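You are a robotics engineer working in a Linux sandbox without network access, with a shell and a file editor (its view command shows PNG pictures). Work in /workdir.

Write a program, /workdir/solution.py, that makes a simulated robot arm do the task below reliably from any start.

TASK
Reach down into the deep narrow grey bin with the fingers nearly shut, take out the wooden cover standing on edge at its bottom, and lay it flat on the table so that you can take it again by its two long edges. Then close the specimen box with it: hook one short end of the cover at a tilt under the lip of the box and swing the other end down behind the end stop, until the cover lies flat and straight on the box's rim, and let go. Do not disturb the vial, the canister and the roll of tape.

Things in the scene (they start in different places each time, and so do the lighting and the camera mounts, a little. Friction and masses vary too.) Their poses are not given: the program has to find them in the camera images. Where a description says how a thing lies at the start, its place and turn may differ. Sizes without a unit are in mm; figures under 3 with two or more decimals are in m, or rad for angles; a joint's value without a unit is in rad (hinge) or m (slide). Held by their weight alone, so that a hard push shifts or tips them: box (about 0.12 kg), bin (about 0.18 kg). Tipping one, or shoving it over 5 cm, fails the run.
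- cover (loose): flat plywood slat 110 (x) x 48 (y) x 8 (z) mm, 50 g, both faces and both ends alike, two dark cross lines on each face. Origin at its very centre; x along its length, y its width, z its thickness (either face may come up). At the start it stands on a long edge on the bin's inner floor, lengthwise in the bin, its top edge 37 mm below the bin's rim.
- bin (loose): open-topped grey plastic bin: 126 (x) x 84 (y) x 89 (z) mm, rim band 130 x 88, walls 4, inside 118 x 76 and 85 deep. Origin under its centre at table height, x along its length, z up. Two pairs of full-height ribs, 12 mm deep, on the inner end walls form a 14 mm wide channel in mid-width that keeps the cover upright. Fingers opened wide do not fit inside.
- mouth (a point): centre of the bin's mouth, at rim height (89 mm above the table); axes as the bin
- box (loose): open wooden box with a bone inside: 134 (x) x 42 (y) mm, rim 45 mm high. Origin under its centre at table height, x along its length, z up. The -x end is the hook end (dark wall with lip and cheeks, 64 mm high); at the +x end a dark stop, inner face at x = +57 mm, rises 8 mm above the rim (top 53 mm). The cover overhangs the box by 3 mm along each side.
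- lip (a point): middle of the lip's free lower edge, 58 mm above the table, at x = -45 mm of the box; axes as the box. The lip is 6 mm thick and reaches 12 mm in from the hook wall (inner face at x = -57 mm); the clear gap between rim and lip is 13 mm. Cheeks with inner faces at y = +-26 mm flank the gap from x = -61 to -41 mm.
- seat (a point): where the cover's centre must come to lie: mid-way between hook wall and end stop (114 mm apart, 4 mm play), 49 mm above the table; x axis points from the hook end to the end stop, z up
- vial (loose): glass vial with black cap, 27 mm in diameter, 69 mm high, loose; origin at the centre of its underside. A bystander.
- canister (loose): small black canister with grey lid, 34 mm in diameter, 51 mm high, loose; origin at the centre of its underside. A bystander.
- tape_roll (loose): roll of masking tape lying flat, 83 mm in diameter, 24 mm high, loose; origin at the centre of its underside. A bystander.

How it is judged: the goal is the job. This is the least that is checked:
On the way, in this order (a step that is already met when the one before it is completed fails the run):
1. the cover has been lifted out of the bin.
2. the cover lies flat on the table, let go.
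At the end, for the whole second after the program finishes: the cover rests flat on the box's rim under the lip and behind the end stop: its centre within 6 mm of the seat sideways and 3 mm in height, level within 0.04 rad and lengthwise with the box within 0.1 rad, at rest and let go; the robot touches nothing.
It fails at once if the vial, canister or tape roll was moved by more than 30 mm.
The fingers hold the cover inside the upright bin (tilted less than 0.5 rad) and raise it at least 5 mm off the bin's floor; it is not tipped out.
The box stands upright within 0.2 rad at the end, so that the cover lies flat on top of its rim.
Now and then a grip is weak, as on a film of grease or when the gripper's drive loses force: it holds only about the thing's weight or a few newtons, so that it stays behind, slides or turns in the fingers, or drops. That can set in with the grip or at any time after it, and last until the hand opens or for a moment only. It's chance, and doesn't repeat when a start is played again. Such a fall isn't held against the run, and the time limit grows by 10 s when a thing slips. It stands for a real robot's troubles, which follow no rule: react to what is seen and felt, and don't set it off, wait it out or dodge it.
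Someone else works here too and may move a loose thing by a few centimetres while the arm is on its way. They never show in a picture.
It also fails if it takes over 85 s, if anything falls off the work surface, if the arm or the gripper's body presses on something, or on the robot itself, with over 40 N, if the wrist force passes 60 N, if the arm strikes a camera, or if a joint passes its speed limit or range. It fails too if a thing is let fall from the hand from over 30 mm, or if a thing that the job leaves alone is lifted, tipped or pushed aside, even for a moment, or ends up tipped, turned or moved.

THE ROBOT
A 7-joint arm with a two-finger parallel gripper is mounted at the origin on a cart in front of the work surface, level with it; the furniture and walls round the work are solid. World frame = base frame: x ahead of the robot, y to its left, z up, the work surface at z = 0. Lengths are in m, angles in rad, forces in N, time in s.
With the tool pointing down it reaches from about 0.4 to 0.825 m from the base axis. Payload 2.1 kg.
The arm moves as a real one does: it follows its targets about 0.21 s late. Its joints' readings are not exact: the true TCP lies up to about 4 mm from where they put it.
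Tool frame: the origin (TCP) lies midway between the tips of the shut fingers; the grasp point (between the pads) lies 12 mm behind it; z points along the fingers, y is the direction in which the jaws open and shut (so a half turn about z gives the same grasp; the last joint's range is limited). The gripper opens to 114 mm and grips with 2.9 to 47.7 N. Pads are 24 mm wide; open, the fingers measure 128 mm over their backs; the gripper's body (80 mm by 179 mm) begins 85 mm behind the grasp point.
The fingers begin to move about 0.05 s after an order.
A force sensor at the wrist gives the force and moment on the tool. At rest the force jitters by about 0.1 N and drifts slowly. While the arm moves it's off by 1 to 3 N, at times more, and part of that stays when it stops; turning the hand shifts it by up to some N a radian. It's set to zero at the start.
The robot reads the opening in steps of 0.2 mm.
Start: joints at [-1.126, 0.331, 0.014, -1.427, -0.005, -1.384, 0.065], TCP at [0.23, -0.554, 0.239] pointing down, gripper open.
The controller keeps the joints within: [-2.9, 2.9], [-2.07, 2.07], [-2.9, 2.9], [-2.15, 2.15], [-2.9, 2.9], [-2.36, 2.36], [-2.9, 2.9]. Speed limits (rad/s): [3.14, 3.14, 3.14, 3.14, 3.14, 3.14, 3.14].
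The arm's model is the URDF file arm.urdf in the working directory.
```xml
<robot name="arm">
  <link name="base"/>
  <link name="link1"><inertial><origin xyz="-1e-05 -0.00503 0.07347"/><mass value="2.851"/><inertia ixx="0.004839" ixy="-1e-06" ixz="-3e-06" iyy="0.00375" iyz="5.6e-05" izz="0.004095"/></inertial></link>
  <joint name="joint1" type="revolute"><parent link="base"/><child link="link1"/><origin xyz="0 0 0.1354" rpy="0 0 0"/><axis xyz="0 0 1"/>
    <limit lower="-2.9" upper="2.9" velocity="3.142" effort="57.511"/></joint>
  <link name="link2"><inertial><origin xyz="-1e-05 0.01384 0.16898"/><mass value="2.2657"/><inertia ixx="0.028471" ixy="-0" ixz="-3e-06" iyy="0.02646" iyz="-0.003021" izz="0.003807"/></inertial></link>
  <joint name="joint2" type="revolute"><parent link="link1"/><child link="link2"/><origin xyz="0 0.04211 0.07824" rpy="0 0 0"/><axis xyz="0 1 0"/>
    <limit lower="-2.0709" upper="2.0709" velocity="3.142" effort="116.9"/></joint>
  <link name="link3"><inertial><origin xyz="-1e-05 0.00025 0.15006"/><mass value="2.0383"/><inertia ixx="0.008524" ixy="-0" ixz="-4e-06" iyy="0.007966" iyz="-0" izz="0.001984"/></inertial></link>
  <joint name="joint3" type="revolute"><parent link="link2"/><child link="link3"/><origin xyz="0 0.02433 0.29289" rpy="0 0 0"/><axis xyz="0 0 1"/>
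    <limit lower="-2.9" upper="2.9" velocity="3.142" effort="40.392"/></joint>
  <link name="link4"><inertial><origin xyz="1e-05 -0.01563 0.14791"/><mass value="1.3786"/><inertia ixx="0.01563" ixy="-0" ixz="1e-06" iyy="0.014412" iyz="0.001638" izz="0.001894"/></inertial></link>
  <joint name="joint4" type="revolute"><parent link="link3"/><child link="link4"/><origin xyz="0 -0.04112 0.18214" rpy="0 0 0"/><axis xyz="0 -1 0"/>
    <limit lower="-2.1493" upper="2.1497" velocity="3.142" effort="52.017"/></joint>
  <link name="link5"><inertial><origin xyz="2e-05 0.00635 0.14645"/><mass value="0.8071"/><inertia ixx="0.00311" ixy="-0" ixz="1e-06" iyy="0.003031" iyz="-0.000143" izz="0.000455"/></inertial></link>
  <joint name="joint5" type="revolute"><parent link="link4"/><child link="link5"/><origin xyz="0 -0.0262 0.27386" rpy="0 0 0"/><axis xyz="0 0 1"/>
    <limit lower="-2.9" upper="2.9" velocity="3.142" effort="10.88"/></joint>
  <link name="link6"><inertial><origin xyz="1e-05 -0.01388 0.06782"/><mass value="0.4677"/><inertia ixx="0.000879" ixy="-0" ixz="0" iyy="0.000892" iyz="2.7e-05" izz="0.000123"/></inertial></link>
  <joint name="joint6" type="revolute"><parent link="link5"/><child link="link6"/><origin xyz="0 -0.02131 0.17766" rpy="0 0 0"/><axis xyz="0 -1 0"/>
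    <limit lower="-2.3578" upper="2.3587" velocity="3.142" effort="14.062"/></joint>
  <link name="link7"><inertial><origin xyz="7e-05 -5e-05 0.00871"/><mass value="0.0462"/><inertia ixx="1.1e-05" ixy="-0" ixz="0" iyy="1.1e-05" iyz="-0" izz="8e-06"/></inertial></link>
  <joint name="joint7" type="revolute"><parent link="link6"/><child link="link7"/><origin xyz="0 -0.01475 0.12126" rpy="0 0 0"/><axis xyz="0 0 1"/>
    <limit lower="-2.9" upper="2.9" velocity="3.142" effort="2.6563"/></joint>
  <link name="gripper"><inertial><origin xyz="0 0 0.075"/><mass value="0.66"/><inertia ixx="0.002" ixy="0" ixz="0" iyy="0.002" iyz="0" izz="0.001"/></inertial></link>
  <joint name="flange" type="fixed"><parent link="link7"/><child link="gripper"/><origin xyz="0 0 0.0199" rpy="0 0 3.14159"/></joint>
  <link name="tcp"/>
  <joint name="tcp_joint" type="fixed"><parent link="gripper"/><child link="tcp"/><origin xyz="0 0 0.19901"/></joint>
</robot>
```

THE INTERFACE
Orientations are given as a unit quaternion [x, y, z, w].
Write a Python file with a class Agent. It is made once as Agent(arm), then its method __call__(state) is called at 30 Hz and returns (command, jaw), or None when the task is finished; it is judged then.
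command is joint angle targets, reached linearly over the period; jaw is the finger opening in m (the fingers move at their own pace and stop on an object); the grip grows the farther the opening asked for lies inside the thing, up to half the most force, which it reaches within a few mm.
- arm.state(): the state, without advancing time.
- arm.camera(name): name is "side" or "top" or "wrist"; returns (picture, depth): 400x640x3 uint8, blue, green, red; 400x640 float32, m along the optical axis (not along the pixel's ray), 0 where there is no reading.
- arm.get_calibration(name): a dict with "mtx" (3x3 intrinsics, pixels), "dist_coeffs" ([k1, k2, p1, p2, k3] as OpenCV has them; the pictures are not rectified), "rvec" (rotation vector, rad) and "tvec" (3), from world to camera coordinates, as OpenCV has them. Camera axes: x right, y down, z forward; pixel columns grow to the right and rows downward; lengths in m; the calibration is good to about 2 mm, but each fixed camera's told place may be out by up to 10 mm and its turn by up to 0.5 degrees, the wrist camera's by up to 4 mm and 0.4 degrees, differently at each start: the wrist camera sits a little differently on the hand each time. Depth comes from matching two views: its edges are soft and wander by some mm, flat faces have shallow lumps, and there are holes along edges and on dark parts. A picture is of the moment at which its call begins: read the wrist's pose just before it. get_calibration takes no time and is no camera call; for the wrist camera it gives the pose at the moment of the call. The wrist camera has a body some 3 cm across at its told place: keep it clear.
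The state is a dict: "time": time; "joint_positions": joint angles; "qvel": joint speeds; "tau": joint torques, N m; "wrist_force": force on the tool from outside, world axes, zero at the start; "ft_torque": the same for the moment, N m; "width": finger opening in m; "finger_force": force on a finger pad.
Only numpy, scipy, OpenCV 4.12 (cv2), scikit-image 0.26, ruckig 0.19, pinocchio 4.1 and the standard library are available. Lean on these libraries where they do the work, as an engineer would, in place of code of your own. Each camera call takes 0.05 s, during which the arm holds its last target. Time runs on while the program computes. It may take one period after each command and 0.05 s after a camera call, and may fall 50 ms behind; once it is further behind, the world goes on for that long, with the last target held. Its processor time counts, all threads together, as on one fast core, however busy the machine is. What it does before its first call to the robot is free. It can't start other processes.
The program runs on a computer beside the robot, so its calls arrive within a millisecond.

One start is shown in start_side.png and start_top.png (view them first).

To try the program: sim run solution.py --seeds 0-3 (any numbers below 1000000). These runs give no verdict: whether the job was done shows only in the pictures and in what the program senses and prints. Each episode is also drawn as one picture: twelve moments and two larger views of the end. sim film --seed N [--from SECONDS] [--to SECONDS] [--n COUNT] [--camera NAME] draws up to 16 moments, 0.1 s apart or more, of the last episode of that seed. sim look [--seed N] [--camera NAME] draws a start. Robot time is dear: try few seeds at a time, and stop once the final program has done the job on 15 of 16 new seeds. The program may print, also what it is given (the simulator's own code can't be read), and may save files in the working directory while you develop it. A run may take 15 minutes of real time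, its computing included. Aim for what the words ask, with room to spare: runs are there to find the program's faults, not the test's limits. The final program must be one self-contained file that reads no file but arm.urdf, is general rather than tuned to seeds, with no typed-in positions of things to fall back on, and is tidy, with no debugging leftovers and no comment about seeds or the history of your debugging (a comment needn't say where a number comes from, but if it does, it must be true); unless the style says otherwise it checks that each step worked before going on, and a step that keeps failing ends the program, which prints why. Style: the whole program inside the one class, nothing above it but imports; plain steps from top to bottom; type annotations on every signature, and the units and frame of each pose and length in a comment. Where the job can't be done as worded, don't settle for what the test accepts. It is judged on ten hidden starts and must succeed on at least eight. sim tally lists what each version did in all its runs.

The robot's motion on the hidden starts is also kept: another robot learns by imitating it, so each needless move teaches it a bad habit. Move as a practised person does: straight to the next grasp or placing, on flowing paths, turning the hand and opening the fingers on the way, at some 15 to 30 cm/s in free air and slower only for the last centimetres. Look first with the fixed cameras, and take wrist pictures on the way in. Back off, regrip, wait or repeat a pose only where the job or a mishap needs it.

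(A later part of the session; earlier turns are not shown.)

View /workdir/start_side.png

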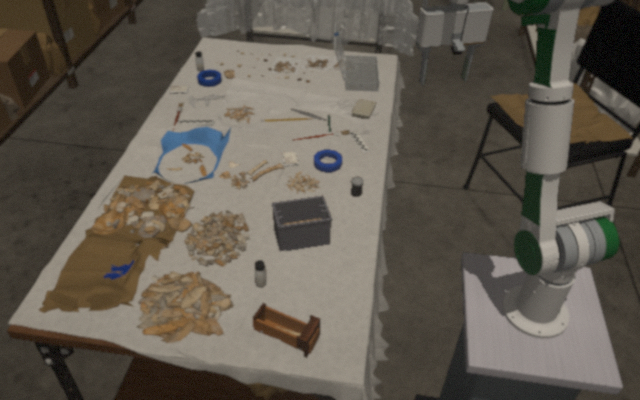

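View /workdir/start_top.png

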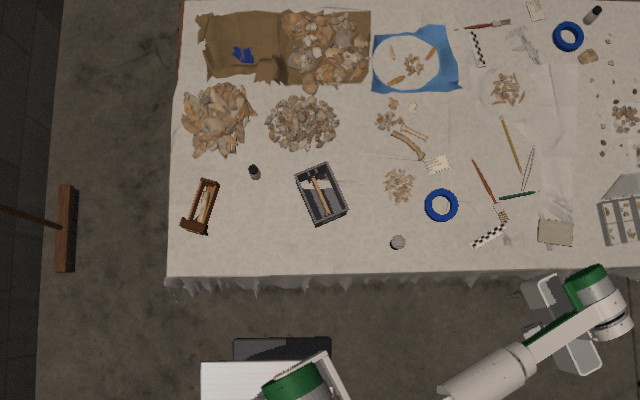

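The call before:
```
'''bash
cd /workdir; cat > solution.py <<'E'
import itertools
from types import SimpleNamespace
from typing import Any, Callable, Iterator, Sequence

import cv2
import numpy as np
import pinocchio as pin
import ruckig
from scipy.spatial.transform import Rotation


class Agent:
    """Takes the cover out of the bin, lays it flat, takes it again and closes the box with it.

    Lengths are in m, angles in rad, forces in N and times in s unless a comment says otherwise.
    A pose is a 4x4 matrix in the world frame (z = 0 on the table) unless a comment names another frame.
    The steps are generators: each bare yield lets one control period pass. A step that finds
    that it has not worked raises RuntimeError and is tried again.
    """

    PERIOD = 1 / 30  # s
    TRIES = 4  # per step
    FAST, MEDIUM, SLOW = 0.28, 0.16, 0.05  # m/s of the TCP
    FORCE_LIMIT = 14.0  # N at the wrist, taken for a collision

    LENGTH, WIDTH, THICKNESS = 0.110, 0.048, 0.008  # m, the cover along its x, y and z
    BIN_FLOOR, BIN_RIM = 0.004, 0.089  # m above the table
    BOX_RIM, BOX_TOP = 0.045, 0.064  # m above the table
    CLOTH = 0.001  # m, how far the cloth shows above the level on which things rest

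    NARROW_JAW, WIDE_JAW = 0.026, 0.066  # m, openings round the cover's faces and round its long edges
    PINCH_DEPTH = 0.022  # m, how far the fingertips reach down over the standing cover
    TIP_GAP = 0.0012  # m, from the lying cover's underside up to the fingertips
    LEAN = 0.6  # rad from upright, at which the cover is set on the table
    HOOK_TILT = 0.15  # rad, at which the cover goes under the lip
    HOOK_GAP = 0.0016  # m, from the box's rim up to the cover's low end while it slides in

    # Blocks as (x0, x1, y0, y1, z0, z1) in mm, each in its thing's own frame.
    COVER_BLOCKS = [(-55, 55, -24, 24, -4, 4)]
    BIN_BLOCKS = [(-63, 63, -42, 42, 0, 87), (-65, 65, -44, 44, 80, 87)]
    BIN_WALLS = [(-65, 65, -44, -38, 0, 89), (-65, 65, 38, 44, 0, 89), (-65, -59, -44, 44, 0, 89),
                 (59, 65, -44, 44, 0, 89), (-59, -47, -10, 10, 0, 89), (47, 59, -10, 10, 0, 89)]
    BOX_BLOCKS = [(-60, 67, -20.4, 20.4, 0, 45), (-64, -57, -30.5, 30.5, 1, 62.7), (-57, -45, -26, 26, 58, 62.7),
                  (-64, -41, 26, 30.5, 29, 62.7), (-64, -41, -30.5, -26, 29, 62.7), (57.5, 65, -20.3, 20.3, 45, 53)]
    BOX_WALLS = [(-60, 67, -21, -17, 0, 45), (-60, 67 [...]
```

View /workdir/pics/a.png

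```text
[520.  132.    0.    2.7] [532.    240.      0.      1.158] 0.214 0.051 0.024 [(4, 0.89, 8)] [ 0.19 -0.37  1.3   1.53  0.8   0.47] [452.     8.     0.     1.14] -1
[ 544.  -208.     0.     0.1] [548.    124.      0.     -0.342] 0.283 0.038 0.024 [(4, 0.69, 7)] [-1.01 -2.53 -0.05  0.75  1.19  1.15] [500.    -76.      0.     -0.077] 1
[ 488.  -216.     0.     2.8] [500.    152.      0.     -0.342] 0.29 0.035 0.022 [(4, 0.78, 7)] [ 0.16 -3.08 -0.9   0.61 -0.81 -1.52] [500.     44.      0.     -0.265] -1
[532.  308.    0.    1.5] [504.    308.      0.     -1.542] 0.246 0.026 0.022 [(4, 0.52, 8)] [ 2.89 -1.75 -0.31  1.92  0.81 -0.35] [428.     80.      0.      1.536] -1
[ 496.  -204.     0.     2.9] [556.    132.      0.     -0.342] 0.249 0.029 0.022 [(4, 0.88, 6)] [ 0.15  1.4  -2.6   1.19  0.66  0.59] [512.    -76.      0.     -0.268] 1
[592.  288.    0.    1.2] [604.    284.      0.     -1.742] 0.246 0.027 0.021 [(4, 0.9, 6)] [-0.26  2.67 -0.69  0.7  -0.93 -0.78] [464.     80.      0.      1.246] -1
[ 540.  -192.     0.     3.1] [516.    160.      0.     -0.142] 0.255 0.035 0.021 [(4, 0.89, 6)] [-0.89 -0.89  2.1   1.67  0.26  0.28] [524.   -40.     0.    -0.03] 1
[520.  300.    0.    1.8] [520.    300.      0.      1.858] 0.244 0.031 0.021 [(4, 0.91, 7)] [ 1.35 -0.28  0.53  2.17  0.28 -0.01] [500.     20.      0.     -0.877] 1
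1 0.015 [(4, 0.76, 6), (2, 0.0, 1), (2, 0.85, 5), (6, 0.0, 1)] [-1.   -2.58  0.12  0.61  1.56  1.14] [ 528.085 -207.249    0.       0.18 ] [548.    120.      0.     -0.442] [-0.0059 -0.0004]
2 0.013 [(4, 0.64, 6), (2, 0.97, 4), (6, 0.0, 1)] [-1.   -2.51  0.05  0.8   1.5   1.11] [ 528.999 -209.676    0.       0.155] [548.    120.      0.     -0.442] [-0.0131 -0.0028]
3 0.013 [(4, 0.5, 7), (2, 1.0, 5), (6, 0.0, 1)] [-0.98 -2.54  0.09  0.86  1.41  1.13] [ 527.914 -210.803    0.       0.149] [548.    120.      0.     -0.442] [-0.0163 -0.0034]
   cover True [(1, 0.91, 6), (1, 0.91, 5), (1, 0.06, 4), (1, 0.17, 5)] [-2.5731  0.7135 26.1082]
4 0.013 [(4, 0.7, 6), (2, 1.0, 5), (6, 0.47, 5), (6, 1.0, 6)] [-0.94 -2.61  0.38  1.13  1.25  1.17] [ 528.24  -211.546    0.       0.148] [530.53  120.053   0.     -0.377] [-0.0144 -0.0022]
   cover True [(1, 0.98, 5), (1, 0.07, 4), (1, 0.11, 4)] [ 3.027   0.7899 26.2585]
5 0.013 [(4, 0.79, 7), (2, 1.0, 6), (6, 1.0, 6)] [-0.92 -2.65  0.42  1.27  1.22  1.41] [ 528.963 -212.034    0.       0.146] [530.976 118.553   0.     -0.383] [-0.0117 -0.0016]
   cover True [(1, 0.96, 5), (1, 0.11, 5), (1, 0.26, 4), (1, 0.84, 5), (1, 0.96, 5), (1, 0.02, 3), (1, 0.0, 0), (1, 0.02, 4), (1, 0.0, 0)] [ 3.5175  0.8966 26.3016]
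6 0.014 [(4, 0.78, 7), (2, 0.97, 5), (6, 1.0, 5)] [-0.92 -2.66  0.44  1.42  1.26  1.57] [ 529.656 -212.877    0.       0.146] [531.808 117.253   0.     -0.387] [-0.009   0.0011]
7 0.012 [(4, 0.75, 7), (2, 0.88, 4), (6, 1.0, 5)] [-0.91 -2.65  0.44  1.55  1.25  1.62] [ 530.356 -213.489    0.       0.145] [532.708 117.124   0.     -0.384] [-0.0075  0.0026]
8 0.013 [(4, 0.73, 6), (2, 0.0, 1), (6, 1.0, 7)] [-0.92 -2.64  0.46  1.63  1.29  1.67] [ 530.356 -213.489    0.       0.145] [532.993 116.98    0.     -0.386] [-0.0065  0.0039]
9 0.014 [(4, 0.65, 7), (2, 0.0, 1), (6, 0.99, 7)] [-0.92 -2.66  0.58  1.64  1.33  1.62] [ 530.356 -213.489    0.       0.145] [532.872 117.141   0.     -0.386] [-0.0063  0.0051]
12 0.013 [(4, 0.8, 5), (2, 0.96, 5), (6, 1.0, 6)] [-0.92 -2.65  0.61  1.68  1.36  1.59] [ 529.524 -212.698    0.       0.146] [531.579 117.548   0.     -0.388] [-0.0053  0.0044]
13 0.013 [(4, 0.66, 5), (2, 0.96, 4), (6, 1.0, 6)] [-0.93 -2.65  0.57  1.7   1.43  1.54] [ 529.614 -212.559    0.       0.148] [531.518 117.512   0.     -0.389] [-0.0049  0.0038]
14 0.012 [(4, 0.81, 6), (2, 0.95, 5), (6, 1.0, 6)] [-0.89 -2.59  0.59  1.74  1.3   1.56] [ 529.672 -212.531    0.       0.149] [531.537 117.558   0.     -0.388] [-0.0044  0.0036]
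15 0.013 [(4, 0.77, 5), (2, 0.95, 4), (6, 1.0, 6)] [-0.9  -2.6   0.65  1.76  1.38  1.57] [ 529.643 -212.506    0.       0.149] [531.482 117.518   0.     -0.389] [-0.0046  0.0033]
16 0.012 [(4, 0.81, 6), (2, 0.95, 5), (6, 1.0, 6)] [-0.91 -2.6   0.69  1.78  1.43  1.6 ] [ 529.64  -212.497    0.       0.149] [531.516 117.491   0.     -0.388] [-0.0047  0.0034]
17 0.012 [(4, 0.89, 6), (2, 0.95, 4), (6, 1.0, 6)] [-0.92 -2.59  0.67  1.92  1.49  1.67] [ 529.63  -212.509    0.       0.149] [531.495 117.46    0.     -0.388] [-0.0048  0.0035]
18 0.012 [(4, 0.92, 6), (2, 0.87, 4), (6, 1.0, 7)] [-0.95 -2.61  0.69  1.96  1.66  1.77] [ 529.593 -212.741    0.       0.148] [531.432 118.066   0.     -0.383] [-0.0034  0.0032]
20 0.015 [(4, 0.95, 6), (2, 1.0, 5), (6, 1.0, 6)] [-0.96 -2.64  0.91  2.03  1.74  1.87] [ 529.411 -212.882    0.       0.15 ] [531.454 118.156   0.     -0.382] [-0.0026  0.0031]
21 0.014 [(4, 0.6, 6), (2, 1.0, 5), (6, 0.0, 1)] [-0.96 -2.65  0.94  2.01  1.75  1.86] [ 529.081 -211.354    0.       0.147] [531.454 118.156   0.     -0.382] [-0.0044  0.0019]
   cover True [(1, 0.96, 5)] [ 2.9813  0.6067 25.9999]
22 0.015 [(4, 0.52, 6), (2, 1.0, 5), (6, 0.0, 1), (6, 0.21, 7)] [-0.96 -2.65  0.96  2.    1.75  1.85] [ 528.868 -211.427    0.       0.148] [531.454 118.156   0.     -0.382] [-0.0042  0.0012]
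   cover True [(1, 0.95, 5), (1, 0.17, 6), (1, 0.12, 5), (1, 0.96, 4)] [ 2.6699  0.5968 26.1965]
23 0.013 [(4, 0.45, 6), (2, 0.98, 5), (6, 0.0, 1)] [-0.96 -2.65  0.94  1.99  1.74  1.84] [ 528.815 -211.957    0.       0.148] [531.454 118.156   0.     -0.382] [-0.0078  0.0003]
25 0.014 [(4, 0.61, 6), (2, 1.0, 5), (6, 0.98, 4)] [-0.96 -2.65  0.97  1.97  1.74  1.83] [ 529.137 -211.728    0.       0.148] [531.333 118.82    0.     -0.378] [-0.0074 -0.0003]
26 0.012 [(4, 0.47, 6), (2, 0.0, 1), (6, 1.0, 6)] [-0.97 -2.65  0.95  1.98  1.75  1.82] [ 529.137 -211.728    0.       0.148] [530.575 120.311   0.     -0.385] [-0.0073  0.0005]
```

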